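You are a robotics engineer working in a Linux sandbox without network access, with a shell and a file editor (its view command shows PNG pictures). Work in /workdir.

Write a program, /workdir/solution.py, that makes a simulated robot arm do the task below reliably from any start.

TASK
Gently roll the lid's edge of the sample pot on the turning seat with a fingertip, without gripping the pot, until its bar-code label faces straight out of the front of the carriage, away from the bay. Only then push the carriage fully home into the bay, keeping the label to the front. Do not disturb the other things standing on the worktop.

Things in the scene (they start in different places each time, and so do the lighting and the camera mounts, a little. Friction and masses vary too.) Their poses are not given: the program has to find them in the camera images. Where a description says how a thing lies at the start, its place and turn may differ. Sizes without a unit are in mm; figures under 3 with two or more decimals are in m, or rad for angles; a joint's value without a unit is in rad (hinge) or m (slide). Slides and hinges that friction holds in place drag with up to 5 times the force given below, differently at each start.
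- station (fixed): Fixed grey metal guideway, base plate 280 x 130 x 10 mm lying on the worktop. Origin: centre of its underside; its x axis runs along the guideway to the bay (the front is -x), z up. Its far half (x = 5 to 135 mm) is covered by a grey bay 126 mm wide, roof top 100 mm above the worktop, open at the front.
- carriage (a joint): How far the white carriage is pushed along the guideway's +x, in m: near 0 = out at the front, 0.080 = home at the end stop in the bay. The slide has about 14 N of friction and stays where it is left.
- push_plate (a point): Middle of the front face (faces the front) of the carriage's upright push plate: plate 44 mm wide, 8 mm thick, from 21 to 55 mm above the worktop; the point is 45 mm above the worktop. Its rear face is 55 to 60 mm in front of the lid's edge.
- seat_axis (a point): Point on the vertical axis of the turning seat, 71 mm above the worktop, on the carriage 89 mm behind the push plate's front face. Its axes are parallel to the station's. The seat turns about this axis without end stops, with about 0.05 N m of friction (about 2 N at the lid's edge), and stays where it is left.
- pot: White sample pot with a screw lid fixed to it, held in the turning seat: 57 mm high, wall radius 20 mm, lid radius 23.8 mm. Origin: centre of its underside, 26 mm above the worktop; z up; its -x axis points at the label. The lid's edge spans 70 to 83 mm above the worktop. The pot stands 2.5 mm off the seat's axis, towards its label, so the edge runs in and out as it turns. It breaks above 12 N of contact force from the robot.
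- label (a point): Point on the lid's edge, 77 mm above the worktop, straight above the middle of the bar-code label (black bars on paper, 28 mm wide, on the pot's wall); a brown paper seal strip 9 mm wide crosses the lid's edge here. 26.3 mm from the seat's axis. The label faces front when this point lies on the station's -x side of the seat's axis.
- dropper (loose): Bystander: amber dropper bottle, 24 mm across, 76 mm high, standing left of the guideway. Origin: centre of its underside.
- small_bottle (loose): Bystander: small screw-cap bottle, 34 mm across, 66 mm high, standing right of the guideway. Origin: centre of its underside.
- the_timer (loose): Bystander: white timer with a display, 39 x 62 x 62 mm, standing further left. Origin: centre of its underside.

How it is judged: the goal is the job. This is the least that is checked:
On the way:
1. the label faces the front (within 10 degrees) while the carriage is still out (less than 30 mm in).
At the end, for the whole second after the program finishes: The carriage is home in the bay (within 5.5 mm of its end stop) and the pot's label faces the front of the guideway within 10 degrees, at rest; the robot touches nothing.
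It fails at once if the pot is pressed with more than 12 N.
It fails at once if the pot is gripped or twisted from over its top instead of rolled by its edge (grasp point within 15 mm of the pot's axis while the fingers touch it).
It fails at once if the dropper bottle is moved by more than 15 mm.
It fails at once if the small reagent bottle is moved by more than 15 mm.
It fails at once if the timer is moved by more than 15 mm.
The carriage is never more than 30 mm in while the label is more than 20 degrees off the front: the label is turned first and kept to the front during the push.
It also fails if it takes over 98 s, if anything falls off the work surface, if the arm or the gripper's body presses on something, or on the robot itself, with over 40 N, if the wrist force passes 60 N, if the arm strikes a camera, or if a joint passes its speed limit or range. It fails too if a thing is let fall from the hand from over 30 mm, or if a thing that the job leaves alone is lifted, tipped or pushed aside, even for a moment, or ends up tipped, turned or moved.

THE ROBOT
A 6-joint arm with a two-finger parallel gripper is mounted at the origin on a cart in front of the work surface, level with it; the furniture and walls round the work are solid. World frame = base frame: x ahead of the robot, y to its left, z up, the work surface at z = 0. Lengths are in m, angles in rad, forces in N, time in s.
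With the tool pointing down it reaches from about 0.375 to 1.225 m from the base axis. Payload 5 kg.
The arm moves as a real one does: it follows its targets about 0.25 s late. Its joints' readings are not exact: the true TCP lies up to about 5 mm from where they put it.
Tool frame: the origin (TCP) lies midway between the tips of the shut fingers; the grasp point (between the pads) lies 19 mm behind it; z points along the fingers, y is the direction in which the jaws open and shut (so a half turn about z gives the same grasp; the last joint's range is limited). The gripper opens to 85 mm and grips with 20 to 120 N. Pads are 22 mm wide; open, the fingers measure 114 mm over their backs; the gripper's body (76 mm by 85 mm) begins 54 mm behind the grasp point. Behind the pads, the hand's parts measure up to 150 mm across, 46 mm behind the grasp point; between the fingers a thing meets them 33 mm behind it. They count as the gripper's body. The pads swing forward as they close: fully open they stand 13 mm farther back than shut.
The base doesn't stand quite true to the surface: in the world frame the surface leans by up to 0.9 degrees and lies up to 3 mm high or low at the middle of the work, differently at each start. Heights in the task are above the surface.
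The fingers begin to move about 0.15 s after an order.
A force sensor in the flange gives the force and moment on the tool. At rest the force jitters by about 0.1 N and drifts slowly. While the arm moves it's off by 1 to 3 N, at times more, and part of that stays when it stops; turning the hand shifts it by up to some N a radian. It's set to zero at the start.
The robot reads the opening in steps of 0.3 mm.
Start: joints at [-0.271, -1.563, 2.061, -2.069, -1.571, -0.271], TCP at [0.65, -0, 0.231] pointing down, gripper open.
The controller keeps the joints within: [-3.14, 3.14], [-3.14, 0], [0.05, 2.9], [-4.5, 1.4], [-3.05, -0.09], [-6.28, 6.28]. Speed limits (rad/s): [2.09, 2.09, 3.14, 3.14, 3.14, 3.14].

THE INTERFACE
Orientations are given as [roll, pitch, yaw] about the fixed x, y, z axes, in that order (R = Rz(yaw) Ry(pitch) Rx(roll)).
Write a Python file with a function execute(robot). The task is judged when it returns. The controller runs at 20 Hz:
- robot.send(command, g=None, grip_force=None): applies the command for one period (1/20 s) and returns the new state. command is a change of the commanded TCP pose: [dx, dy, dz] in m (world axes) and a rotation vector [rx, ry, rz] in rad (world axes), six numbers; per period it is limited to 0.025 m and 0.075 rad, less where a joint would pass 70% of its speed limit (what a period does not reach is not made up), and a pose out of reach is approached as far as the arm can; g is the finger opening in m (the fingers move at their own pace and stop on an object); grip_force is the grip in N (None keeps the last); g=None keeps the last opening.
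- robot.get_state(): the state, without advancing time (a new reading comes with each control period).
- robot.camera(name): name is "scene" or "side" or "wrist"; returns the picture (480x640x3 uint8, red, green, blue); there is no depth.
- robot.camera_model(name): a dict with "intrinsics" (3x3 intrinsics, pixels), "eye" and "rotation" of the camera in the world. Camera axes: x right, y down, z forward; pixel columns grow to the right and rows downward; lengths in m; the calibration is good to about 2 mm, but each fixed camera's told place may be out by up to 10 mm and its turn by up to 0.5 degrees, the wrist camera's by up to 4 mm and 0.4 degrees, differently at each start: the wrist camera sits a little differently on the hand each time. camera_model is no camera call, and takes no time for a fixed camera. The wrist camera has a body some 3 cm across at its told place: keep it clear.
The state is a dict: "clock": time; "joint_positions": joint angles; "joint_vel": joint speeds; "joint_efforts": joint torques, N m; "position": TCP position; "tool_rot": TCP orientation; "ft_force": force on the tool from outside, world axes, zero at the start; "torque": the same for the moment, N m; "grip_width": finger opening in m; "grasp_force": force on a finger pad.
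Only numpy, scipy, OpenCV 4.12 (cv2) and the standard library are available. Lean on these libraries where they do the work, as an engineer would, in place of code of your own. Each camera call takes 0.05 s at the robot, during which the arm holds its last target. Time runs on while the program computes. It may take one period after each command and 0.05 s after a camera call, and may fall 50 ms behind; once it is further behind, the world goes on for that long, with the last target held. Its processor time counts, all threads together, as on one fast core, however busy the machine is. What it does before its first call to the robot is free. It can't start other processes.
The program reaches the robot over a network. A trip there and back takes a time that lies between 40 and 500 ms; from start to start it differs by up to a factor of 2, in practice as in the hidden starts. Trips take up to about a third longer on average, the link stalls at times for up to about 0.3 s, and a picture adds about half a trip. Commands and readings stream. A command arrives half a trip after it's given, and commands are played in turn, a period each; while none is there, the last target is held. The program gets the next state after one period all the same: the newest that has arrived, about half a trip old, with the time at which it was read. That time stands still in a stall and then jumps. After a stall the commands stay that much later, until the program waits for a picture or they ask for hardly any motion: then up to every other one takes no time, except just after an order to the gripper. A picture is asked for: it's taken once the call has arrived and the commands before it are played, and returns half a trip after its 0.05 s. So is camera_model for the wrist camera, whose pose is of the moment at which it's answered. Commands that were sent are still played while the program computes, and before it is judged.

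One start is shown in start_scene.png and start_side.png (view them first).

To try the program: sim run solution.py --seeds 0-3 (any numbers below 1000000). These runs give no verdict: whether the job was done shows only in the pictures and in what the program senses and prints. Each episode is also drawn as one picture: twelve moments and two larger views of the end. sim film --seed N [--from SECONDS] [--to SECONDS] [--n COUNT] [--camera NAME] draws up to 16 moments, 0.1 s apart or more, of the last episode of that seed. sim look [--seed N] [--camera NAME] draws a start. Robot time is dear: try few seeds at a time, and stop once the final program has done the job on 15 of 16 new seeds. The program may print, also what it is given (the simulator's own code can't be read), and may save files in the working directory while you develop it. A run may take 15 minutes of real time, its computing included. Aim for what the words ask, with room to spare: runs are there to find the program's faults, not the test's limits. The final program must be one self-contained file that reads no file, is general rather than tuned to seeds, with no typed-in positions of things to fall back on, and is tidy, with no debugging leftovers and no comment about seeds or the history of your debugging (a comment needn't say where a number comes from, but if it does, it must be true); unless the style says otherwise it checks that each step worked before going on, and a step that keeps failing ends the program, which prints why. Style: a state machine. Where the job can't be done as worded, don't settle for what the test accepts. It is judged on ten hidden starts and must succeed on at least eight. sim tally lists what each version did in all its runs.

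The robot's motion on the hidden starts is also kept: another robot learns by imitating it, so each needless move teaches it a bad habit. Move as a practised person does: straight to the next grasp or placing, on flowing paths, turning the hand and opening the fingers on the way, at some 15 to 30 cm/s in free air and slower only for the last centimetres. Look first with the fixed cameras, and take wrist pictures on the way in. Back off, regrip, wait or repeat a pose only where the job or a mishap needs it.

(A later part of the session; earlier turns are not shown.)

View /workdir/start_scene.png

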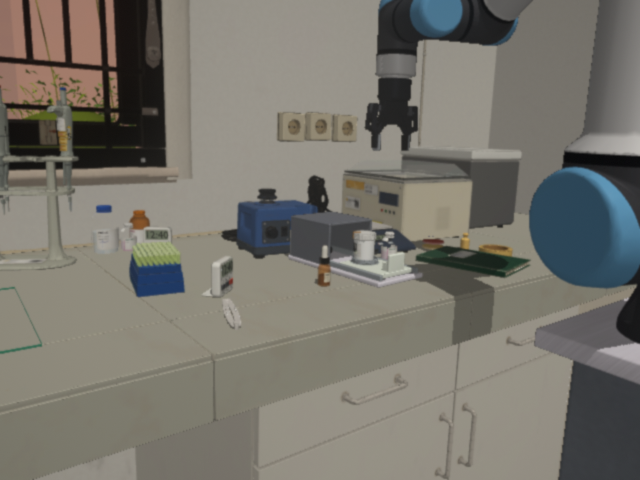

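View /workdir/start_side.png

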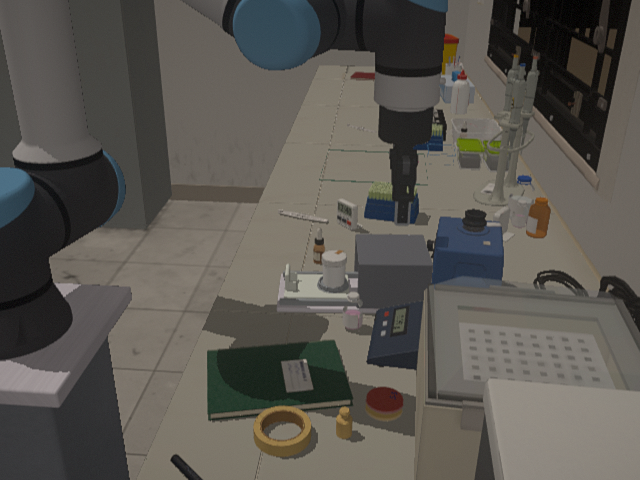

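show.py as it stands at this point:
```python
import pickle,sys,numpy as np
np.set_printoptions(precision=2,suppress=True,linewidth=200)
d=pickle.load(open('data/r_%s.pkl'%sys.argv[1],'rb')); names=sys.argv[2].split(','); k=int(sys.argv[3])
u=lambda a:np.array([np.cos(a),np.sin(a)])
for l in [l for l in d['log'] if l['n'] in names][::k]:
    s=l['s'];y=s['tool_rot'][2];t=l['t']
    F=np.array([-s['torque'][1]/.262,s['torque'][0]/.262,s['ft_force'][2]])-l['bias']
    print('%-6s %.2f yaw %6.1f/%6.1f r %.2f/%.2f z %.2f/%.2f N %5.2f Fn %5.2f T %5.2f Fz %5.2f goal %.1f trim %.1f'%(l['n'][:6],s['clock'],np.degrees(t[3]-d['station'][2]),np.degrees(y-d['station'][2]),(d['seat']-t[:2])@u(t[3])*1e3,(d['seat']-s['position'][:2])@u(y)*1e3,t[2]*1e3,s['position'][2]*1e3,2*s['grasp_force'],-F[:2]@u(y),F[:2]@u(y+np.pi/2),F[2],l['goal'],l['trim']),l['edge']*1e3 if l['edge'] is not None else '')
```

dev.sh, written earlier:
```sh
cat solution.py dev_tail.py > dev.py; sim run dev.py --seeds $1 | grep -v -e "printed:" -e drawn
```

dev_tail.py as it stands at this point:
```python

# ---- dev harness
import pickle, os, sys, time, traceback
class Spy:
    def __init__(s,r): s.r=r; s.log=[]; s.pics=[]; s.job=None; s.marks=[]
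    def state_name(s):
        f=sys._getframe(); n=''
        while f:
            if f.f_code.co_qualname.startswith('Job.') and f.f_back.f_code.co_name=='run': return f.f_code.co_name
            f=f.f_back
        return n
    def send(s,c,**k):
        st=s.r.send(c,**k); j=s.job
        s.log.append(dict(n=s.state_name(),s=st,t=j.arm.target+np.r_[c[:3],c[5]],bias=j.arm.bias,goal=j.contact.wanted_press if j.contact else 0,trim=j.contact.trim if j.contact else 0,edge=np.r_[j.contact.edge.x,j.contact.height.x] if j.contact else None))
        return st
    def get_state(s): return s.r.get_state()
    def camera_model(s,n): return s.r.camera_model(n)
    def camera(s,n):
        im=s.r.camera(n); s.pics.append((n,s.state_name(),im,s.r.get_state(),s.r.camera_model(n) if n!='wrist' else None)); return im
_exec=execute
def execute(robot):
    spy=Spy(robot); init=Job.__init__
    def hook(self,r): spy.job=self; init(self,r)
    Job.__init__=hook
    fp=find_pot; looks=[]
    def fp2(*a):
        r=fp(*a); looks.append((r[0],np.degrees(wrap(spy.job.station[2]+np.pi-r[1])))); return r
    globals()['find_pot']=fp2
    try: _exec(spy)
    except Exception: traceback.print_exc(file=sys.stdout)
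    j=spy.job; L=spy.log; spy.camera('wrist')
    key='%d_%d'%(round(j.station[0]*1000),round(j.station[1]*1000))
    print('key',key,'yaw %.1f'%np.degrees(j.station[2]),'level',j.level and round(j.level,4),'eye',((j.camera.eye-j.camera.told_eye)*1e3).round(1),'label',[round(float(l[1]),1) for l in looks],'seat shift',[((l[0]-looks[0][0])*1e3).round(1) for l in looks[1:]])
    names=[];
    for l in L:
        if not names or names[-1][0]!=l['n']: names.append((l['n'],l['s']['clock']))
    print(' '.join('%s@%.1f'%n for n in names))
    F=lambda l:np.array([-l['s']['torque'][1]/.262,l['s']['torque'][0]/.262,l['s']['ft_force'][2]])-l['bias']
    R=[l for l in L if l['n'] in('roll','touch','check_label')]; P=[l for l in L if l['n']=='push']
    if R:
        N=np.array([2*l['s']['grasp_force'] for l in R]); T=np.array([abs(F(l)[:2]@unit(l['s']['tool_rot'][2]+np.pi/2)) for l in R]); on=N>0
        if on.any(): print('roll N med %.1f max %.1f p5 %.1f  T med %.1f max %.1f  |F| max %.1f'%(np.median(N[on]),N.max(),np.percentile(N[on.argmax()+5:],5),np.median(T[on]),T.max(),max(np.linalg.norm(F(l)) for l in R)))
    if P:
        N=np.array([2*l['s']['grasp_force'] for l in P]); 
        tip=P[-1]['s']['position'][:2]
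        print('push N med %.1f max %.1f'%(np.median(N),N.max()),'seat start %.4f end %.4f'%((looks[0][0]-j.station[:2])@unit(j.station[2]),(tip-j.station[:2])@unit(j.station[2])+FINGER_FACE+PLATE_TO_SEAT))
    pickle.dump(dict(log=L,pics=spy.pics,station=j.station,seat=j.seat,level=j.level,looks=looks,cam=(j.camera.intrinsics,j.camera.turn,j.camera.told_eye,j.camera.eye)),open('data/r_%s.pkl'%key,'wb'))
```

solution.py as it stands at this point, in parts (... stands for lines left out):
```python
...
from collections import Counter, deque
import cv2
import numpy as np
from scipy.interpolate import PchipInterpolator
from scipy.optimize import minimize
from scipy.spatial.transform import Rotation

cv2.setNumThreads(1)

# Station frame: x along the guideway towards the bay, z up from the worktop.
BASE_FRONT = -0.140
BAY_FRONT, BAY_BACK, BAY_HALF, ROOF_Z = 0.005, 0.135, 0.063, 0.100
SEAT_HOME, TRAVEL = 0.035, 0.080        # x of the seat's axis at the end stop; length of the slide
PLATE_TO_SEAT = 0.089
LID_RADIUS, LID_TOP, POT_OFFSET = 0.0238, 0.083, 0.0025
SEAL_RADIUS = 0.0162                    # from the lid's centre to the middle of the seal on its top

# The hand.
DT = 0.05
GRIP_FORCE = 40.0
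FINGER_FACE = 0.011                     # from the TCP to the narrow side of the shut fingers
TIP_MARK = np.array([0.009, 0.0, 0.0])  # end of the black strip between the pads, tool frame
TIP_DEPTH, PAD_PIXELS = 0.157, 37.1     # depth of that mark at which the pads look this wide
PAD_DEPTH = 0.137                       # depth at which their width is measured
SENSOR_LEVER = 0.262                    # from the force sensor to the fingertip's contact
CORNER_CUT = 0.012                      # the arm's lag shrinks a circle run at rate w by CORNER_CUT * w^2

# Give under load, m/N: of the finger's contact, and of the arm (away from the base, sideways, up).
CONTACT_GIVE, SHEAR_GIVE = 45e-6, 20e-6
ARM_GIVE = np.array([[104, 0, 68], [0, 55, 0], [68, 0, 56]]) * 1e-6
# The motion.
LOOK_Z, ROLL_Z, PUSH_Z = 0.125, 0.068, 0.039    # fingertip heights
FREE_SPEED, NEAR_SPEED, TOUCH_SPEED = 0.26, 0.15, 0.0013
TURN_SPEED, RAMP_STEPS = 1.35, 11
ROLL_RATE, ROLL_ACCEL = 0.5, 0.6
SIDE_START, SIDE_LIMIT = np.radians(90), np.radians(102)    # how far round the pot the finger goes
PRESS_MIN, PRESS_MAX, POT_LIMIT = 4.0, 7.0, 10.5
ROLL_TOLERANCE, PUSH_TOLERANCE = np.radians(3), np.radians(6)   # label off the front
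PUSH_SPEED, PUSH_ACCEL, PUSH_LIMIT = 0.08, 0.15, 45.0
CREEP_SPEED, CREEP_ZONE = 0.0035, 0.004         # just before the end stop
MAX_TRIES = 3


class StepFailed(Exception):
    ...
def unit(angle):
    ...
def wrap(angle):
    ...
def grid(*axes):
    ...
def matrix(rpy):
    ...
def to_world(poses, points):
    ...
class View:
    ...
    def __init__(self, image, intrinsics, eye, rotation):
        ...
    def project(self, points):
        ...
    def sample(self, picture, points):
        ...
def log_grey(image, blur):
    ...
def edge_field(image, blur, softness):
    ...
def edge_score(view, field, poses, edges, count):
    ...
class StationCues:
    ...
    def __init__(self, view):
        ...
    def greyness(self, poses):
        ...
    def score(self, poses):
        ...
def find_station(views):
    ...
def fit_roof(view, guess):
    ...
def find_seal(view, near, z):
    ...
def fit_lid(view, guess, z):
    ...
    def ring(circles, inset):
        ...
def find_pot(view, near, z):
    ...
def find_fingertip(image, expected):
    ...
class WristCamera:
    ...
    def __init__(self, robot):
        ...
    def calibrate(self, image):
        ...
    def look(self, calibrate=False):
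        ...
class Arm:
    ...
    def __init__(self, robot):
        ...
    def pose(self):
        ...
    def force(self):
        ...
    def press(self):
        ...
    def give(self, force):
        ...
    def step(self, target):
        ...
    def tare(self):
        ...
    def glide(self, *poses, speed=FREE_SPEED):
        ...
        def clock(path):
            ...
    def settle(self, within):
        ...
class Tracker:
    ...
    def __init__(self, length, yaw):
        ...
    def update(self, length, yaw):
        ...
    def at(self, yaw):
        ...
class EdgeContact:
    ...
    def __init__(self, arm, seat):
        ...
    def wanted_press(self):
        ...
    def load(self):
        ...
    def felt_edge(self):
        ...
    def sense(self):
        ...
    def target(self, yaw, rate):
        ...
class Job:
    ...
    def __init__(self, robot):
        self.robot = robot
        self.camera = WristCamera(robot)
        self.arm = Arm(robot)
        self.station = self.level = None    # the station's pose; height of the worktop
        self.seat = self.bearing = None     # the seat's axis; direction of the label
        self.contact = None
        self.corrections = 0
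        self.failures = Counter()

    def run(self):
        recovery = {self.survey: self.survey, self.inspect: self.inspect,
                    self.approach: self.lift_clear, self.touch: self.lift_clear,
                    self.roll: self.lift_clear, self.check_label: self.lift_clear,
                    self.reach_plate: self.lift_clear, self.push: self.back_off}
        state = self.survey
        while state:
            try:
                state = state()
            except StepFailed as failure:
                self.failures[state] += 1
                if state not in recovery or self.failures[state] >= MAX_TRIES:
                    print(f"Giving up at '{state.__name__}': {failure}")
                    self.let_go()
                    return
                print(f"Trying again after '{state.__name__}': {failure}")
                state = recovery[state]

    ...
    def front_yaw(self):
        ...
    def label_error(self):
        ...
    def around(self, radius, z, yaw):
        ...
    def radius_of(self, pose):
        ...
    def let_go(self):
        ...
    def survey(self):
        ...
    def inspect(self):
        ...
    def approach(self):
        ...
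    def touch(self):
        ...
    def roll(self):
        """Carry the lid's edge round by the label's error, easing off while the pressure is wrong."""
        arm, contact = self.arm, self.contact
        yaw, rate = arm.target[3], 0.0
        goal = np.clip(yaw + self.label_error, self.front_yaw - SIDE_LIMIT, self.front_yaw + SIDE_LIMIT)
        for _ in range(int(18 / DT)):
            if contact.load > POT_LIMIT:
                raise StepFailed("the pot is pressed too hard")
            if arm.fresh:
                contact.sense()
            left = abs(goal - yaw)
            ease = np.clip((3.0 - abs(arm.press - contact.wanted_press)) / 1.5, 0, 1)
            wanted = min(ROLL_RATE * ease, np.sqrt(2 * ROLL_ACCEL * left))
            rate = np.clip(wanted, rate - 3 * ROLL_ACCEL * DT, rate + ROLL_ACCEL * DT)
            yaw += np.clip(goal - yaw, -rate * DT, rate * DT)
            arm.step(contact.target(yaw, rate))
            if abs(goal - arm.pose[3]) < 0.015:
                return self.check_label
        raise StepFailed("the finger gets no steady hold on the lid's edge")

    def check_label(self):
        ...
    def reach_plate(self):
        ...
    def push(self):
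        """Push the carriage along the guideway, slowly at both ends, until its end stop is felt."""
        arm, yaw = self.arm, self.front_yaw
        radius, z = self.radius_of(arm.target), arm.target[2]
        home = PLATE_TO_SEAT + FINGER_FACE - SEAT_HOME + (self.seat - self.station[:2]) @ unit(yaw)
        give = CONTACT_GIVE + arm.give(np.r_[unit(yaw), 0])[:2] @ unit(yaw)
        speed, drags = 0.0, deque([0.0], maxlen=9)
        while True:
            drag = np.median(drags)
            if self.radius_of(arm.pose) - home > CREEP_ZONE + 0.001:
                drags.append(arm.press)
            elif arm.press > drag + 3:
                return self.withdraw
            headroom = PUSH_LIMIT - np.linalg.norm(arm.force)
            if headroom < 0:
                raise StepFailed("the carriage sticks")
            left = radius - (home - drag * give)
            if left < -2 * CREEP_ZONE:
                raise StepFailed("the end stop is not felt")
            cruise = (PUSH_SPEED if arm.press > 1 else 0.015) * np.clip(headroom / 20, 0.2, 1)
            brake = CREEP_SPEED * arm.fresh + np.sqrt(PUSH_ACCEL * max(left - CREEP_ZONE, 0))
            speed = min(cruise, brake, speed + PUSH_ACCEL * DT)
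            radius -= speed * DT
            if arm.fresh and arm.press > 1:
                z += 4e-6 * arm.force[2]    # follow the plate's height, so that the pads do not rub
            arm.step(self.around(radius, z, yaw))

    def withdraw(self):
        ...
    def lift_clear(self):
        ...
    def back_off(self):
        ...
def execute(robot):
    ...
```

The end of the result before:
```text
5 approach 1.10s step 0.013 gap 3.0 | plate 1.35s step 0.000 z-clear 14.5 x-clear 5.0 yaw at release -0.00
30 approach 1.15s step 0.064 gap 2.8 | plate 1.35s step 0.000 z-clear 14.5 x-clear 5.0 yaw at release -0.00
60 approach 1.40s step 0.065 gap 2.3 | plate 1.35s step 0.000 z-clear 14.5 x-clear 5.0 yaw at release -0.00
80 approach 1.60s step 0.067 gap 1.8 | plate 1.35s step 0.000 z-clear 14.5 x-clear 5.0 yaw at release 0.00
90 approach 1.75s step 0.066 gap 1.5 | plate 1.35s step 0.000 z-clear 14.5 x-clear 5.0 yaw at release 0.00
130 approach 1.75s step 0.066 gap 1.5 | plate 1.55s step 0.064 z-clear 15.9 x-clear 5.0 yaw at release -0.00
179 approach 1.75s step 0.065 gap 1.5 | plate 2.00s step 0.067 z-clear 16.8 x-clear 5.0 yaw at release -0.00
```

```bash
cd /workdir; python3 - <<'E'
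s=open('solution.py').read()
def rep(a,b):
    global s
    assert s.count(a)==1,a
    s=s.replace(a,b)
rep("        speed, drags = 0.0, deque([0.0], maxlen=9)\n","        speed = 0.0\n")
rep("""            drag = np.median(drags)
            if self.radius_of(arm.pose) - home > CREEP_ZONE + 0.001:
                drags.append(arm.press)
            elif arm.press > drag + 3:
                return self.withdraw
""","""            drag = np.median(self.slide_drags)
            near_home = self.radius_of(arm.pose) - home < CREEP_ZONE + 0.001
            if near_home and arm.press > drag + 3:
                return self.withdraw
            if not near_home and arm.press > 1:
                self.slide_drags.append(arm.press)
""")
rep("        self.corrections = 0\n        self.failures","        self.corrections = 0\n        self.slide_drags = deque([SLIDE_DRAG], maxlen=9)\n        self.failures")
rep("PLATE_TO_SEAT = 0.089\n","PLATE_TO_SEAT, SLIDE_DRAG = 0.089, 14.0\n")
open('solution.py','w').write(s)
t=open('dev_tail.py').read()
t=t.replace("max(np.linalg.norm(F(l)) for l in R)","np.sqrt(N**2+T**2+np.array([F(l)[2] for l in R])**2).max()")
open('dev_tail.py','w').write(t)
E
mv data/r_* old/; bash dev.sh 1,5,8,9
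```

```text
seed 1: ran (20.83 s, 0.1 s of it while the program computed)
  peaks (forces smoothed over 0.04 s; joint_speed as a share of its limit): {'wrist_N': 33.09, 'joint_speed': 0.44}
    Done: carriage at its end stop, label 1.1 degrees off the front.
    key 562_357 yaw 10.8 level 0.0009 eye [2.3 2.  0. ] label [-161.2, 1.7] seat shift [array([-0.8, -0.6])]
    inspect@0.5 approach@3.1 touch@5.0 roll@6.5 reach_plate@13.3 push@15.2 withdraw@18.1
    roll N med 3.9 max 5.6 p5 3.4  T med 2.9 max 3.0  |F| max 6.4
    push N med 14.3 max 18.3 seat start -0.0425 end 0.0331
seed 5: ran (22.42 s, 0.1 s of it while the program computed)
  peaks (forces smoothed over 0.04 s; joint_speed as a share of its limit): {'wrist_N': 35.5, 'joint_speed': 0.43}
    Done: carriage at its end stop, label 1.4 degrees off the front.
    key 586_251 yaw 4.3 level -0.001 eye [-2.9 -2.2 -0.9] label [-179.8, -0.1] seat shift [array([-0.1, -0.2])]
    inspect@0.7 approach@3.0 touch@4.9 roll@6.5 reach_plate@14.1 push@16.3 withdraw@19.8
    roll N med 4.7 max 6.5 p5 3.5  T med 3.0 max 3.9  |F| max 7.6
    push N med 14.2 max 20.0 seat start -0.0453 end 0.0351
seed 8: ran (21.53 s, 0.09 s of it while the program computed)
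  peaks (forces smoothed over 0.04 s; joint_speed as a share of its limit): {'wrist_N': 39.1, 'joint_speed': 0.44}
    Done: carriage at its end stop, label 0.6 degrees off the front.
    key 554_265 yaw 6.5 level 0.0011 eye [1.5 0.5 0.7] label [-158.3, 2.3] seat shift [array([-0.8,  0. ])]
    inspect@0.5 approach@3.1 touch@5.0 roll@7.1 reach_plate@13.9 push@15.8 withdraw@18.8
    roll N med 3.5 max 5.8 p5 2.6  T med 2.6 max 2.8  |F| max 6.9
    push N med 14.2 max 19.5 seat start -0.0357 end 0.0334
seed 9: ran (22.83 s, 0.12 s of it while the program computed)
  peaks (forces smoothed over 0.04 s; joint_speed as a share of its limit): {'wrist_N': 34.57, 'joint_speed': 0.45}
    Done: carriage at its end stop, label 0.2 degrees off the front.
    key 526_311 yaw -3.7 level 0.0019 eye [ 0.7 -2.7  0.1] label [-169.4, 5.4, 2.5] seat shift [array([-0.7, -0.8]), array([-0.8, -0.9])]
    inspect@0.5 approach@3.2 touch@5.0 roll@6.5 reach_plate@15.2 push@17.1 withdraw@20.1
    roll N med 4.0 max 6.3 p5 2.9  T med 2.8 max 3.1  |F| max 7.1
    push N med 14.2 max 18.8 seat start -0.0386 end 0.0334
4 run
```

```bash
cd /workdir; python3 show.py 526_311 roll 5 | cut -c1-140
cat > t10.py <<'E'
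from solution import *
import pickle,glob,sys,os
rows=[]
for f in sorted(glob.glob('data/r_*'),key=os.path.getmtime):
    d=pickle.load(open(f,'rb'));K,turn,told,eye=d['cam'];ims=[]
    def view(p):
        h=matrix(p[3]['tool_rot']);return View(p[2],K,p[3]['position']+h@eye,h@turn)
    st=d['station'].copy()
    for name in['inspect','check_label','reach_plate']:
        v=view([p for p in d['pics'] if p[1]==name][-1])
        P=grid(np.linspace(.035,-.035,200),np.linspace(.035,-.035,200),[.083+d['level']])
        t=v.sample(v.image,to_world(np.r_[d['seat'],st[2]],P).reshape(200,200,3)); t[::6,100]=(255,0,0);t[100,::6]=(255,0,0)
        ims.append(t)
    v=view(d['pics'][-1])
    z,a=grid(np.linspace(.066,.02,200),np.radians(np.linspace(-75,75,300))).T
    P=np.c_[.0325-.02*np.cos(a),-.02*np.sin(a),z+d['level']]
    t=v.sample(v.image,to_world(st,P).reshape(200,300,3)); t[::6,150]=(255,0,0); t[::12,130]=t[::12,170]=(0,0,255)
    cv2.putText(t,f[7:-4],(5,15),0,.5,(255,255,0))
    rows.append(np.hstack(ims+[t]))
if len(rows)%2: rows.append(rows[0]*0)
h=len(rows)//2
cv2.imwrite('m.png',np.hstack([np.vstack(rows[:h]),np.vstack(rows[h:])])[...,::-1])
E
python3 t10.py
```

View /workdir/m.png

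```text
roll   6.53 yaw   90.0/  90.0 r 34.58/34.99 z 70.07/69.91 N  1.21 Fn  1.28 T  0.01 Fz  0.34 goal 4.0 trim 0.1 [35.05  0.   69.91  0.  ]
roll   6.78 yaw   88.7/  89.9 r 34.50/34.82 z 70.10/69.95 N  3.34 Fn  3.57 T -0.14 Fz  0.09 goal 4.0 trim 0.4 [35.    0.   69.92 -0.  ]
roll   7.03 yaw   85.3/  88.9 r 34.47/34.70 z 70.15/70.05 N  3.82 Fn  4.23 T -2.70 Fz -2.07 goal 4.0 trim 0.4 [34.94  0.04 70.   -0.07]
roll   7.29 yaw   79.7/  85.9 r 34.50/34.72 z 70.15/70.08 N  4.88 Fn  5.35 T -2.88 Fz -1.73 goal 4.0 trim 0.4 [34.92  0.08 70.02 -0.12]
roll   7.53 yaw   72.8/  81.1 r 34.59/34.76 z 70.24/70.07 N  5.86 Fn  6.42 T -3.04 Fz -1.23 goal 4.0 trim 0.2 [34.97 -0.18 70.07 -0.29]
roll   7.79 yaw   67.8/  74.6 r 34.73/34.85 z 70.25/70.09 N  6.28 Fn  6.82 T -3.10 Fz -0.83 goal 4.3 trim -0.1 [35.09 -0.65 70.08 -0.22]
roll   8.03 yaw   62.0/  69.3 r 34.90/34.99 z 70.28/70.09 N  5.71 Fn  6.17 T -2.96 Fz -0.71 goal 4.4 trim -0.4 [35.19 -0.84 70.1  -0.21]
roll   8.28 yaw   54.9/  63.6 r 35.06/35.12 z 70.32/70.12 N  4.90 Fn  5.32 T -2.97 Fz -0.58 goal 4.4 trim -0.5 [35.31 -0.96 70.11 -0.15]
roll   8.53 yaw   47.8/  57.1 r 35.22/35.26 z 70.33/70.10 N  4.36 Fn  4.78 T -2.88 Fz -0.36 goal 4.4 trim -0.5 [35.45 -1.1  70.1  -0.06]
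roll   8.79 yaw   40.6/  49.6 r 35.24/35.39 z 70.39/70.12 N  3.86 Fn  4.22 T -2.79 Fz -0.19 goal 4.3 trim -0.5 [35.53 -0.88 70.13 -0.12]
roll   9.03 yaw   33.4/  42.7 r 35.34/35.45 z 70.39/70.17 N  3.72 Fn  4.09 T -2.75 Fz -1.50 goal 4.3 trim -0.4 [35.65 -0.91 70.11 -0.01]
roll   9.28 yaw   26.3/  35.5 r 35.33/35.57 z 70.48/70.15 N  3.56 Fn  3.92 T -2.72 Fz -0.94 goal 4.3 trim -0.3 [35.71 -0.68 70.16 -0.15]
roll   9.53 yaw   19.1/  28.3 r 35.40/35.65 z 70.49/70.17 N  3.36 Fn  3.67 T -2.73 Fz -0.62 goal 4.2 trim -0.2 [35.79 -0.67 70.16 -0.08]
roll   9.78 yaw   11.9/  21.4 r 35.41/35.71 z 70.55/70.19 N  3.08 Fn  3.34 T -2.69 Fz -0.46 goal 4.2 trim -0.1 [35.84 -0.52 70.18 -0.15]
roll   10.03 yaw    4.8/  14.0 r 35.43/35.73 z 70.54/70.22 N  2.79 Fn  3.03 T -2.65 Fz -1.35 goal 4.2 trim 0.1 [35.88 -0.42 70.18 -0.07]
roll   10.29 yaw   -2.4/   6.6 r 35.41/35.76 z 70.56/70.23 N  2.85 Fn  3.12 T -2.66 Fz -0.86 goal 4.1 trim 0.3 [35.89 -0.25 70.19 -0.07]
roll   10.54 yaw   -9.5/  -0.5 r 35.45/35.77 z 70.51/70.21 N  2.93 Fn  3.24 T -2.69 Fz -0.49 goal 4.1 trim 0.5 [35.92 -0.25 70.17  0.05]
roll   10.78 yaw  -16.7/  -7.5 r 35.41/35.78 z 70.50/70.15 N  3.03 Fn  3.31 T -2.68 Fz -1.03 goal 4.1 trim 0.7 [35.91 -0.07 70.17  0.05]
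roll   11.03 yaw  -23.9/ -14.4 r 35.40/35.73 z 70.49/70.17 N  3.29 Fn  3.54 T -2.72 Fz -0.43 goal 4.2 trim 0.8 [35.9   0.03 70.17 -0.01]
roll   11.28 yaw  -31.0/ -21.8 r 35.41/35.72 z 70.42/70.14 N  3.33 Fn  3.59 T -2.67 Fz  0.04 goal 4.2 trim 1.0 [35.89  0.03 70.15  0.1 ]
roll   11.53 yaw  -38.2/ -28.9 r 35.34/35.71 z 70.39/70.11 N  3.40 Fn  3.65 T -2.70 Fz  0.50 goal 4.2 trim 1.1 [35.84  0.24 70.15  0.05]
roll   11.79 yaw  -45.3/ -36.4 r 35.30/35.59 z 70.31/70.13 N  3.69 Fn  3.97 T -2.73 Fz  0.59 goal 4.2 trim 1.2 [35.8   0.3  70.12  0.14]
roll   12.03 yaw  -52.5/ -43.3 r 35.26/35.55 z 70.24/70.06 N  4.06 Fn  4.34 T -2.82 Fz  1.38 goal 4.2 trim 1.3 [35.75  0.33 70.1   0.17]
roll   12.28 yaw  -59.7/ -50.4 r 35.19/35.44 z 70.15/70.04 N  4.20 Fn  4.48 T -2.74 Fz  1.45 goal 4.3 trim 1.3 [35.7   0.4  70.07  0.21]
roll   12.53 yaw  -66.8/ -56.4 r 35.09/35.44 z 70.04/70.02 N  4.04 Fn  4.34 T -2.81 Fz  1.18 goal 4.3 trim 1.3 [35.63  0.5  70.03  0.28]
roll   12.79 yaw  -74.0/ -63.4 r 34.99/35.32 z 69.98/69.96 N  4.50 Fn  4.72 T -2.91 Fz  0.90 goal 4.3 trim 1.3 [35.56  0.55 70.01  0.24]
roll   13.03 yaw  -79.9/ -70.3 r 34.78/35.16 z 69.96/69.94 N  4.23 Fn  4.51 T -2.82 Fz  1.55 goal 4.3 trim 1.3 [35.44  0.77 70.01  0.12]
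roll   13.29 yaw  -83.5/ -76.9 r 34.58/35.06 z 69.89/69.93 N  4.49 Fn  4.76 T -2.84 Fz  1.97 goal 4.3 trim 1.3 [35.29  1.02 69.96  0.22]
roll   13.54 yaw  -84.6/ -81.5 r 34.54/34.96 z 69.89/69.91 N  5.31 Fn  5.64 T -2.92 Fz  2.08 goal 4.3 trim 1.2 [35.19  1.03 69.95  0.19]
roll   13.78 yaw  -84.6/ -83.8 r 34.55/34.88 z 69.90/69.90 N  5.50 Fn  5.82 T -2.94 Fz  1.70 goal 4.4 trim 1.1 [35.14  1.03 69.95  0.15]
roll   14.23 yaw  -83.3/ -84.5 r 34.61/34.88 z 69.91/69.95 N  5.45 Fn  5.82 T -2.76 Fz  1.34 goal 4.4 trim 0.9 [35.12  1.03 69.94  0.18]
roll   14.48 yaw  -80.3/ -83.5 r 34.78/34.98 z 69.94/70.00 N  5.99 Fn  6.53 T  0.62 Fz -0.95 goal 4.0 trim 0.7 [35.19  1.04 69.96  0.18]
roll   14.73 yaw  -79.2/ -81.2 r 34.82/35.04 z 69.85/70.01 N  5.46 Fn  5.98 T  1.52 Fz -1.47 goal 4.0 trim 0.4 [35.26  1.12 69.97  0.2 ]
```

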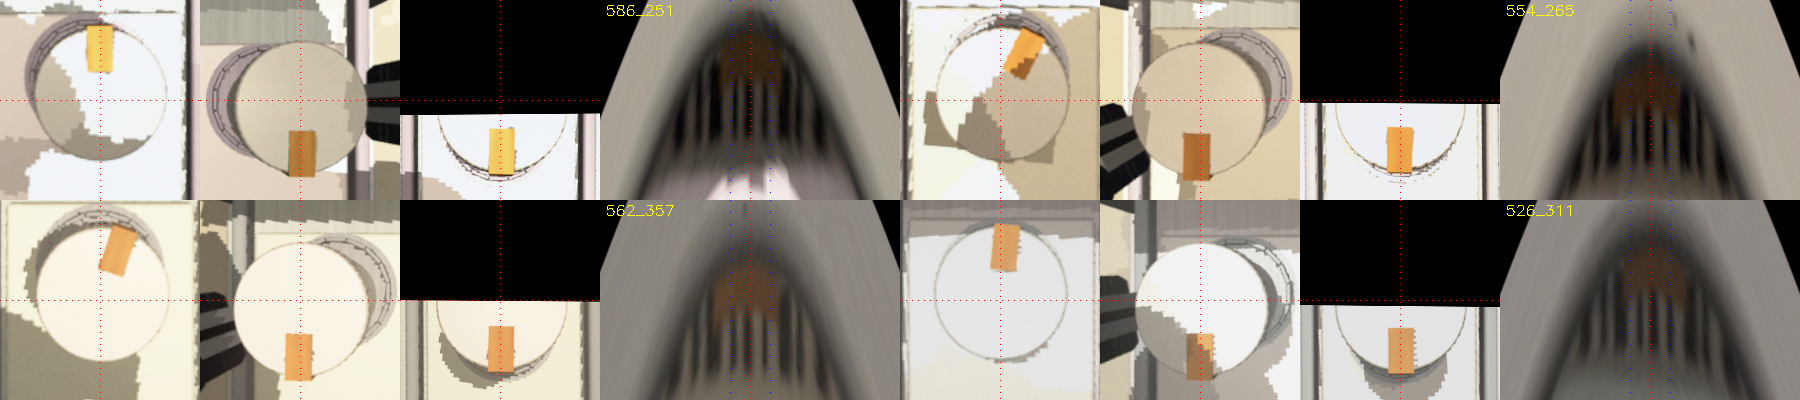

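```bash
cd /workdir; cat > t11.py <<'E'
from solution import *
import solution,pickle,glob,sys,os
np.set_printoptions(precision=2,suppress=True,linewidth=200)
def spots(view,near,z):
    step, size = 0.0003, 261
    axis = (np.arange(size) - size // 2) * step
    points = grid(near[0] + axis, near[1] + axis, [z])
    top = cv2.GaussianBlur(view.sample(view.image, points.reshape(size, size, 3)), (0, 0), 1)
    mask = cv2.inRange(cv2.cvtColor(top, cv2.COLOR_RGB2HSV), (5, 110, 30), (29, 255, 255))
    mask = cv2.morphologyEx(mask, cv2.MORPH_OPEN, np.ones((5, 5), np.uint8))
    count, labels, stats, _ = cv2.connectedComponentsWithStats(mask)
    return points[labels.ravel() == 1 + stats[1:,4].argmax(), :2]
out=[]
for f in sorted(glob.glob('data/r_*')+glob.glob('old/r_*')):
    d=pickle.load(open(f,'rb'));K,turn,told,eye=d['cam'];st=d['station'];z=LID_TOP+d['level']
    def view(p):
        h=matrix(p[3]['tool_rot']);return View(p[2],K,p[3]['position']+h@eye,h@turn)
    L=[l['s'] for l in d['log'] if l['n']=='roll' and l['s']['grasp_force']>.8]
    y=np.array([s['tool_rot'][2] for s in L]);p=np.array([s['position'][:2] for s in L]);N=np.array([2*s['grasp_force'] for s in L])
    U=unit(y).T
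    x=np.linalg.lstsq(np.c_[U,-np.ones(len(U))],(p*U).sum(1)-N*CONTACT_GIVE,rcond=None)[0]
    R=matrix([0,0,st[2]])[:2,:2].T
    v=view([p for p in d['pics'] if p[1]=='inspect'][0])
    seat,b=find_pot(v,d['seat'],z);m,dr=find_seal(v,d['seat'],z);S=spots(v,d['seat'],z)
    al=(S-m)@dr; inner=np.percentile(al,10)-.0016
    seat2=m+(inner-.0082-.0025)*dr; seat3=m-.0187*dr
    v2=view([p for p in d['pics'] if p[1]=='check_label'][0]); m2,dr2=find_seal(v2,d['seat'],z);_,b2=find_pot(v2,d['seat'],z)
    s2=[p for p in d['pics'] if p[1]=='check_label'][0][3]
    a1,a2=np.arctan2(*dr[::-1]),np.arctan2(*dr2[::-1]);tr=s2['tool_rot'][2]-y[0]
    e=[R@(q-x[:2])*1e3 for q in(seat,seat2,seat3)];out.append(np.concatenate(e))
    print(f[-11:-4],'arc %4.0f'%np.degrees(y[-1]-y[0]),*e,'r0 %.2f'%((x[2]+.0025*np.cos(a1-y[0]))*1e3),'area %.0f'%(len(S)*.09),'slip pca %.1f mix %.1f'%(np.degrees(wrap(a2-a1-tr)),np.degrees(wrap(b2-b-tr))))
print(np.mean(out,0),np.std(out,0))
E
python3 t11.py
```

```text
526_311 arc -170 [ 0.96 -0.05] [ 1.12 -0.22] [ 0.97 -0.21] r0 34.77 area 129 slip pca -5.1 mix -5.5
554_265 arc -153 [ 0.62 -0.66] [-0.06 -1.02] [ 0.24 -1.16] r0 34.72 area 150 slip pca -2.4 mix -2.3
562_357 arc -160 [ 0.51 -0.09] [ 0.39 -0.18] [ 0.68 -0.28] r0 34.70 area 144 slip pca -1.3 mix -2.1
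586_251 arc  179 [0.09 0.15] [-0.36 -0.15] [-0.23 -0.14] r0 34.68 area 141 slip pca -2.0 mix 0.4
496_223 arc   87 [-0.21 -0.19] [-0.98  0.  ] [-0.98 -0.13] r0 34.81 area 137 slip pca -0.5 mix -1.5
528_202 arc   78 [0.59 0.2 ] [0.21 0.42] [0.21 0.42] r0 34.84 area 139 slip pca 0.5 mix 0.5
540_259 arc  123 [ 0.44 -0.3 ] [-0.37  0.26] [-0.38  0.25] r0 34.81 area 138 slip pca 2.2 mix 0.8
562_357 arc -160 [ 0.8 -0.1] [ 0.51 -0.33] [ 0.79 -0.43] r0 34.73 area 143 slip pca -2.8 mix -3.0
577_150 arc  139 [ 0.56 -0.05] [0.02 0.6 ] [-0.16  0.45] r0 34.79 area 131 slip pca 1.3 mix 0.5
586_251 arc  179 [-0.08  0.16] [-0.54 -0.14] [-0.4  -0.14] r0 34.65 area 141 slip pca -2.1 mix -0.0
590_209 arc -149 [-0.12  0.09] [-0.18 -0.62] [-0.39 -0.51] r0 34.67 area 128 slip pca 1.2 mix 1.4
591_209 arc -149 [-0.05  0.17] [ 0.01 -0.36] [-0.19 -0.24] r0 34.69 area 128 slip pca 0.7 mix 0.5
[ 0.34 -0.06 -0.02 -0.14  0.01 -0.18] [0.38 0.24 0.52 0.42 0.55 0.42]
```

```bash
cd /workdir; sed -i 's/TIP_MARK = np.array(\[0.009, 0.0, 0.0\])  #/TIP_MARK = np.array([0.0087, 0, 0])     #/; s/= np.radians(3), np.radians(6)   #/= np.radians(3.5), np.radians(6.5)   #/' solution.py
cat > fault_tail.py <<'E'

_n=Counter(); _fr=fit_roof; _cl=Job.check_label; _tch=Job.touch; _step=Arm.step
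def fit_roof(*a):
    _n['roof']+=1
    if _n['roof']==1: raise StepFailed('injected')
    return _fr(*a)
def step(self,t):
    import sys
    name=sys._getframe(1).f_code.co_name
    _n[name]+=1
    if (name,_n[name]) in (('roll',70),('push',22)): raise StepFailed('injected')
    _step(self,t)
Arm.step=step
E
cat solution.py fault_tail.py dev_tail.py > fault.py; sim run fault.py --seeds 3; sed -n 1,50p solution.py; sed -n '/^class Job/,$p' solution.py; awk 'length>120' solution.py
```

```text
seed 3: ran (28.57 s, 0.1 s of it while the program computed)
  peaks (forces smoothed over 0.04 s; joint_speed as a share of its limit): {'wrist_N': 33.94, 'joint_speed': 0.45}
  printed:
    Trying again after 'inspect': injected
    Trying again after 'roll': injected
    Trying again after 'push': injected
    Done: carriage at its end stop, label 1.8 degrees off the front.
    key 577_150 yaw -3.7 level 0.0004 eye [-0.2 -1.1  1.4] label [145.7, 57.3, 0.6] seat shift [array([0.4, 0.1]), array([0.3, 0.1])]
    inspect@0.5 approach@3.6 touch@5.5 roll@6.8 lift_clear@10.2 inspect@11.5 approach@12.6 touch@14.1 roll@16.2 reach_plate@19.4 push@20.9 back_off@21.9 push@22.5 withdraw@25.9
    roll N med 3.8 max 4.6 p5 0.0  T med 2.1 max 2.6  |F| max 5.4
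    push N med 14.2 max 18.0 seat start -0.0442 end 0.0356
seed 3 drawn, picture: /workdir/pics/film_32_3.png
1 run
"""Roll the sample pot until its label faces the front, then push the carriage home.

The shut fingers press lightly on the lid's edge with their narrow side and the
hand turns with the pot about the seat's axis, so the edge's run-out cancels and
the wrist camera keeps the lid in view.  Units: m, rad, N, s.
"""
from collections import Counter, deque

import cv2
import numpy as np
from scipy.interpolate import PchipInterpolator
from scipy.optimize import minimize
from scipy.spatial.transform import Rotation

cv2.setNumThreads(1)

# Station frame: x along the guideway towards the bay, z up from the worktop.
BASE_FRONT = -0.140
BAY_FRONT, BAY_BACK, BAY_HALF, ROOF_Z = 0.005, 0.135, 0.063, 0.100
SEAT_HOME, TRAVEL = 0.035, 0.080        # x of the seat's axis at the end stop; length of the slide
PLATE_TO_SEAT, SLIDE_DRAG = 0.089, 14.0
LID_RADIUS, LID_TOP, POT_OFFSET = 0.0238, 0.083, 0.0025
SEAL_RADIUS = 0.0162                    # from the lid's centre to the middle of the seal on its top

# The hand.
DT = 0.05
GRIP_FORCE = 40.0
FINGER_FACE = 0.011                     # from the TCP to the narrow side of the shut fingers
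TIP_MARK = np.array([0.0087, 0, 0])     # end of the black strip between the pads, tool frame
TIP_DEPTH, PAD_PIXELS = 0.157, 37.1     # depth of that mark at which the pads look this wide
PAD_DEPTH = 0.137                       # depth at which their width is measured
SENSOR_LEVER = 0.262                    # from the force sensor to the fingertip's contact
CORNER_CUT = 0.012                      # the arm's lag shrinks a circle run at rate w by CORNER_CUT * w^2

# Give under load, m/N: of the finger's contact, and of the arm (away from the base, sideways, up).
CONTACT_GIVE, SHEAR_GIVE = 45e-6, 20e-6
ARM_GIVE = np.array([[104, 0, 68], [0, 55, 0], [68, 0, 56]]) * 1e-6

# The motion.
LOOK_Z, ROLL_Z, PUSH_Z = 0.125, 0.068, 0.039    # fingertip heights
FREE_SPEED, NEAR_SPEED, TOUCH_SPEED = 0.26, 0.15, 0.0013
TURN_SPEED, RAMP_STEPS = 1.35, 11
ROLL_RATE, ROLL_ACCEL = 0.5, 0.6
SIDE_START, SIDE_LIMIT = np.radians(90), np.radians(102)    # how far round the pot the finger goes
PRESS_MIN, PRESS_MAX, POT_LIMIT = 4.0, 7.0, 10.5
ROLL_TOLERANCE, PUSH_TOLERANCE = np.radians(3.5), np.radians(6.5)   # label off the front
PUSH_SPEED, PUSH_ACCEL, PUSH_LIMIT = 0.08, 0.15, 45.0
CREEP_SPEED, CREEP_ZONE = 0.0035, 0.004         # just before the end stop
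MAX_TRIES = 3

class Job:
    """State machine: each state is a method that returns the next state or raises StepFailed."""

    def __init__(self, robot):
        self.robot = robot
        self.camera = WristCamera(robot)
        self.arm = Arm(robot)
        self.station = self.level = None    # the station's pose; height of the worktop
        self.seat = self.bearing = None     # the seat's axis; direction of the label
        self.contact = None
        self.corrections = 0
        self.slide_drags = deque([SLIDE_DRAG], maxlen=9)
        self.failures = Counter()

    def run(self):
        recovery = {self.survey: self.survey, self.inspect: self.inspect,
                    self.approach: self.lift_clear, self.touch: self.lift_clear,
                    self.roll: self.lift_clear, self.check_label: self.lift_clear,
                    self.reach_plate: self.lift_clear, self.push: self.back_off}
        state = self.survey
        while state:
            try:
                state = state()
            except StepFailed as failure:
                self.failures[state] += 1
                if state not in recovery or self.failures[state] >= MAX_TRIES:
                    print(f"Giving up at '{state.__name__}': {failure}")
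                    self.let_go()
                    return
                print(f"Trying again after '{state.__name__}': {failure}")
                state = recovery[state]

    @property
    def front_yaw(self):
        """Yaw of the hand when it faces the bay."""
        return self.station[2]

    @property
    def label_error(self):
        """The turn that would bring the label to the front."""
        return wrap(self.front_yaw + np.pi - self.bearing)

    def around(self, radius, z, yaw):
        """Pose at a radius from where the seat's axis was found, facing it."""
        return np.r_[self.seat - radius * unit(yaw), z, yaw]

    def radius_of(self, pose):
        return (self.seat - pose[:2]) @ unit(pose[3])

    def let_go(self):
        """Draw the fingertip straight back from whatever it presses on."""
        if self.arm.press > 0:
            self.arm.glide(self.arm.target - np.r_[0.01 * unit(self.arm.target[3]), 0, 0])

    def survey(self):
        """Find the station with the fixed cameras."""
        views = []
        for name in ("scene", "side"):
            model, image = self.robot.camera_model(name), self.robot.camera(name)
            views.append(View(image, model["intrinsics"], model["eye"], matrix(model["rotation"])))
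        self.station = find_station(views)
        return self.inspect

    def inspect(self):
        """Come in over the pot and measure it. A further try looks from a little higher and farther back."""
        shift = 0.012 * self.failures[self.inspect]
        self.arm.glide(np.r_[to_world(self.station, (-0.075 - shift, 0, LOOK_Z + shift))[0, 0], self.front_yaw])
        self.arm.settle(0.0015)
        view = self.camera.look(calibrate=True)
        station, level = fit_roof(view, self.station)
        near = to_world(station, (SEAT_HOME - TRAVEL + 0.005, 0, 0))[0, 0, :2]
        seat, bearing = find_pot(view, near, LID_TOP + level)
        if abs((seat - station[:2]) @ unit(station[2] + np.pi / 2)) > 0.002:
            raise StepFailed("the pot is not seen on the guideway's centre line")
        self.station, self.level, self.seat, self.bearing = station, level, seat, bearing
        return self.approach if abs(self.label_error) > ROLL_TOLERANCE else self.reach_plate

    def approach(self):
        """Swing down beside the lid, far enough round to do the whole turn in one stroke."""
        start, z = self.arm.target, ROLL_Z + self.level
        yaw = self.front_yaw - np.clip(self.label_error, -SIDE_START, SIDE_START)
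        radius = LID_RADIUS + FINGER_FACE - POT_OFFSET * np.cos(self.bearing - yaw)
        gap = 0.0015 * (1 + np.cos(yaw - self.front_yaw))   # the camera is less sure along the guideway
        swing = ((0.3, 0.15, 0.005), (0.6, 0.45, 0.007), (0.9, 0.85, 0.004), (1, 1, 0))
        self.arm.glide(*[self.around(radius + gap + wide, start[2] + (z - start[2]) * drop,
                                     start[3] + (yaw - start[3]) * turn) for turn, drop, wide in swing],
                       speed=NEAR_SPEED)
        self.arm.settle(0.004)
        return self.touch

    def touch(self):
        """Close the last gap until the pads feel the lid."""
        arm = self.arm
        radius, (z, yaw) = self.radius_of(arm.target), arm.target[2:]
        deepest = radius - 0.005
        while arm.press < 0.2:
            if radius < deepest:
                raise StepFailed("the finger does not meet the lid")
            arm.tare()
            if arm.fresh:
                radius -= TOUCH_SPEED * DT
            arm.step(self.around(radius, z, yaw))
        self.contact, self.corrections = EdgeContact(arm, self.seat), 0
        return self.roll

    def roll(self):
        """Carry the lid's edge round by the label's error, easing off while the pressure is wrong."""
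        arm, contact = self.arm, self.contact
        yaw, rate = arm.target[3], 0.0
        goal = np.clip(yaw + self.label_error, self.front_yaw - SIDE_LIMIT, self.front_yaw + SIDE_LIMIT)
        for _ in range(int(18 / DT)):
            if contact.load > POT_LIMIT:
                raise StepFailed("the pot is pressed too hard")
            if arm.fresh:
                contact.sense()
            left = abs(goal - yaw)
            ease = np.clip((3.0 - abs(arm.press - contact.wanted_press)) / 1.5, 0, 1)
            wanted = min(ROLL_RATE * ease, np.sqrt(2 * ROLL_ACCEL * left))
            rate = np.clip(wanted, rate - 3 * ROLL_ACCEL * DT, rate + ROLL_ACCEL * DT)
            yaw += np.clip(goal - yaw, -rate * DT, rate * DT)
            arm.step(contact.target(yaw, rate))
            if abs(goal - arm.pose[3]) < 0.015:
                return self.check_label
        raise StepFailed("the finger gets no steady hold on the lid's edge")

    def check_label(self):
        """Look at the seal with the finger still on the lid, and roll on if the lid has slipped."""
        _, self.bearing = find_pot(self.camera.look(), self.seat, LID_TOP + self.level)
        if abs(self.label_error) < ROLL_TOLERANCE:
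            return self.reach_plate
        if abs(self.arm.target[3] + self.label_error - self.front_yaw) > SIDE_LIMIT + ROLL_TOLERANCE / 2:
            raise StepFailed("the lid has slipped too much for one stroke")
        self.corrections += 1
        if self.corrections > MAX_TRIES:
            raise StepFailed("the label does not come to the front")
        return self.roll

    def reach_plate(self):
        """Leave the lid, pass over the push plate, come down before it and make sure of the label."""
        arm, yaw = self.arm, self.front_yaw
        radius, (z, start) = self.radius_of(arm.target), arm.target[2:]
        standoff, low = PLATE_TO_SEAT + FINGER_FACE + 0.005, PUSH_Z + self.level
        arm.glide(self.around(radius + 0.006, z + 0.001, start),
                  self.around(0.07, z + 0.010, yaw + 0.45 * (start - yaw)),
                  self.around(standoff + 0.006, z + 0.006, yaw + 0.1 * (start - yaw)),
                  self.around(standoff + 0.012, low + 0.012, yaw),
                  self.around(standoff, low, yaw), speed=NEAR_SPEED)
        arm.settle(0.012)
        _, direction = find_seal(self.camera.look(), self.seat, LID_TOP + self.level)
        self.bearing = np.arctan2(direction[1], direction[0])
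        if abs(self.label_error) > PUSH_TOLERANCE:
            raise StepFailed("the label is no longer at the front")
        return self.push

    def push(self):
        """Push the carriage along the guideway, slowly at both ends, until its end stop is felt."""
        arm, yaw = self.arm, self.front_yaw
        radius, z = self.radius_of(arm.target), arm.target[2]
        home = PLATE_TO_SEAT + FINGER_FACE - SEAT_HOME + (self.seat - self.station[:2]) @ unit(yaw)
        give = CONTACT_GIVE + arm.give(np.r_[unit(yaw), 0])[:2] @ unit(yaw)
        speed = 0.0
        while True:
            drag = np.median(self.slide_drags)
            near_home = self.radius_of(arm.pose) - home < CREEP_ZONE + 0.001
            if near_home and arm.press > drag + 3:
                return self.withdraw
            if not near_home and arm.press > 1:
                self.slide_drags.append(arm.press)
            headroom = PUSH_LIMIT - np.linalg.norm(arm.force)
            if headroom < 0:
                raise StepFailed("the carriage sticks")
            left = radius - (home - drag * give)
            if left < -2 * CREEP_ZONE:
                raise StepFailed("the end stop is not felt")
            cruise = (PUSH_SPEED if arm.press > 1 else 0.015) * np.clip(headroom / 20, 0.2, 1)
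            brake = CREEP_SPEED * arm.fresh + np.sqrt(PUSH_ACCEL * max(left - CREEP_ZONE, 0))
            speed = min(cruise, brake, speed + PUSH_ACCEL * DT)
            radius -= speed * DT
            if arm.fresh and arm.press > 1:
                z += 4e-6 * arm.force[2]    # follow the plate's height, so that the pads do not rub
            arm.step(self.around(radius, z, yaw))

    def withdraw(self):
        """Take the hand off the plate."""
        arm = self.arm
        radius, (z, yaw) = self.radius_of(arm.target), arm.target[2:]
        arm.glide(self.around(radius + 0.012, z + 0.003, yaw), self.around(radius + 0.035, z + 0.04, yaw),
                  speed=NEAR_SPEED)
        arm.settle(0.002)
        if arm.press > 0:
            raise StepFailed("the fingers still touch something")
        print(f"Done: carriage at its end stop, label {abs(np.degrees(self.label_error)):.1f} degrees off the front.")
        return None

    def lift_clear(self):
        """Recovery: leave the pot and rise, to measure it afresh."""
        self.let_go()
        x, y, _, yaw = self.arm.target
        self.arm.glide([x, y, LOOK_Z, yaw])
        return self.inspect

    def back_off(self):
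        """Recovery: take the load off the plate, to push afresh."""
        self.let_go()
        return self.push


def execute(robot):
    Job(robot).run()
```

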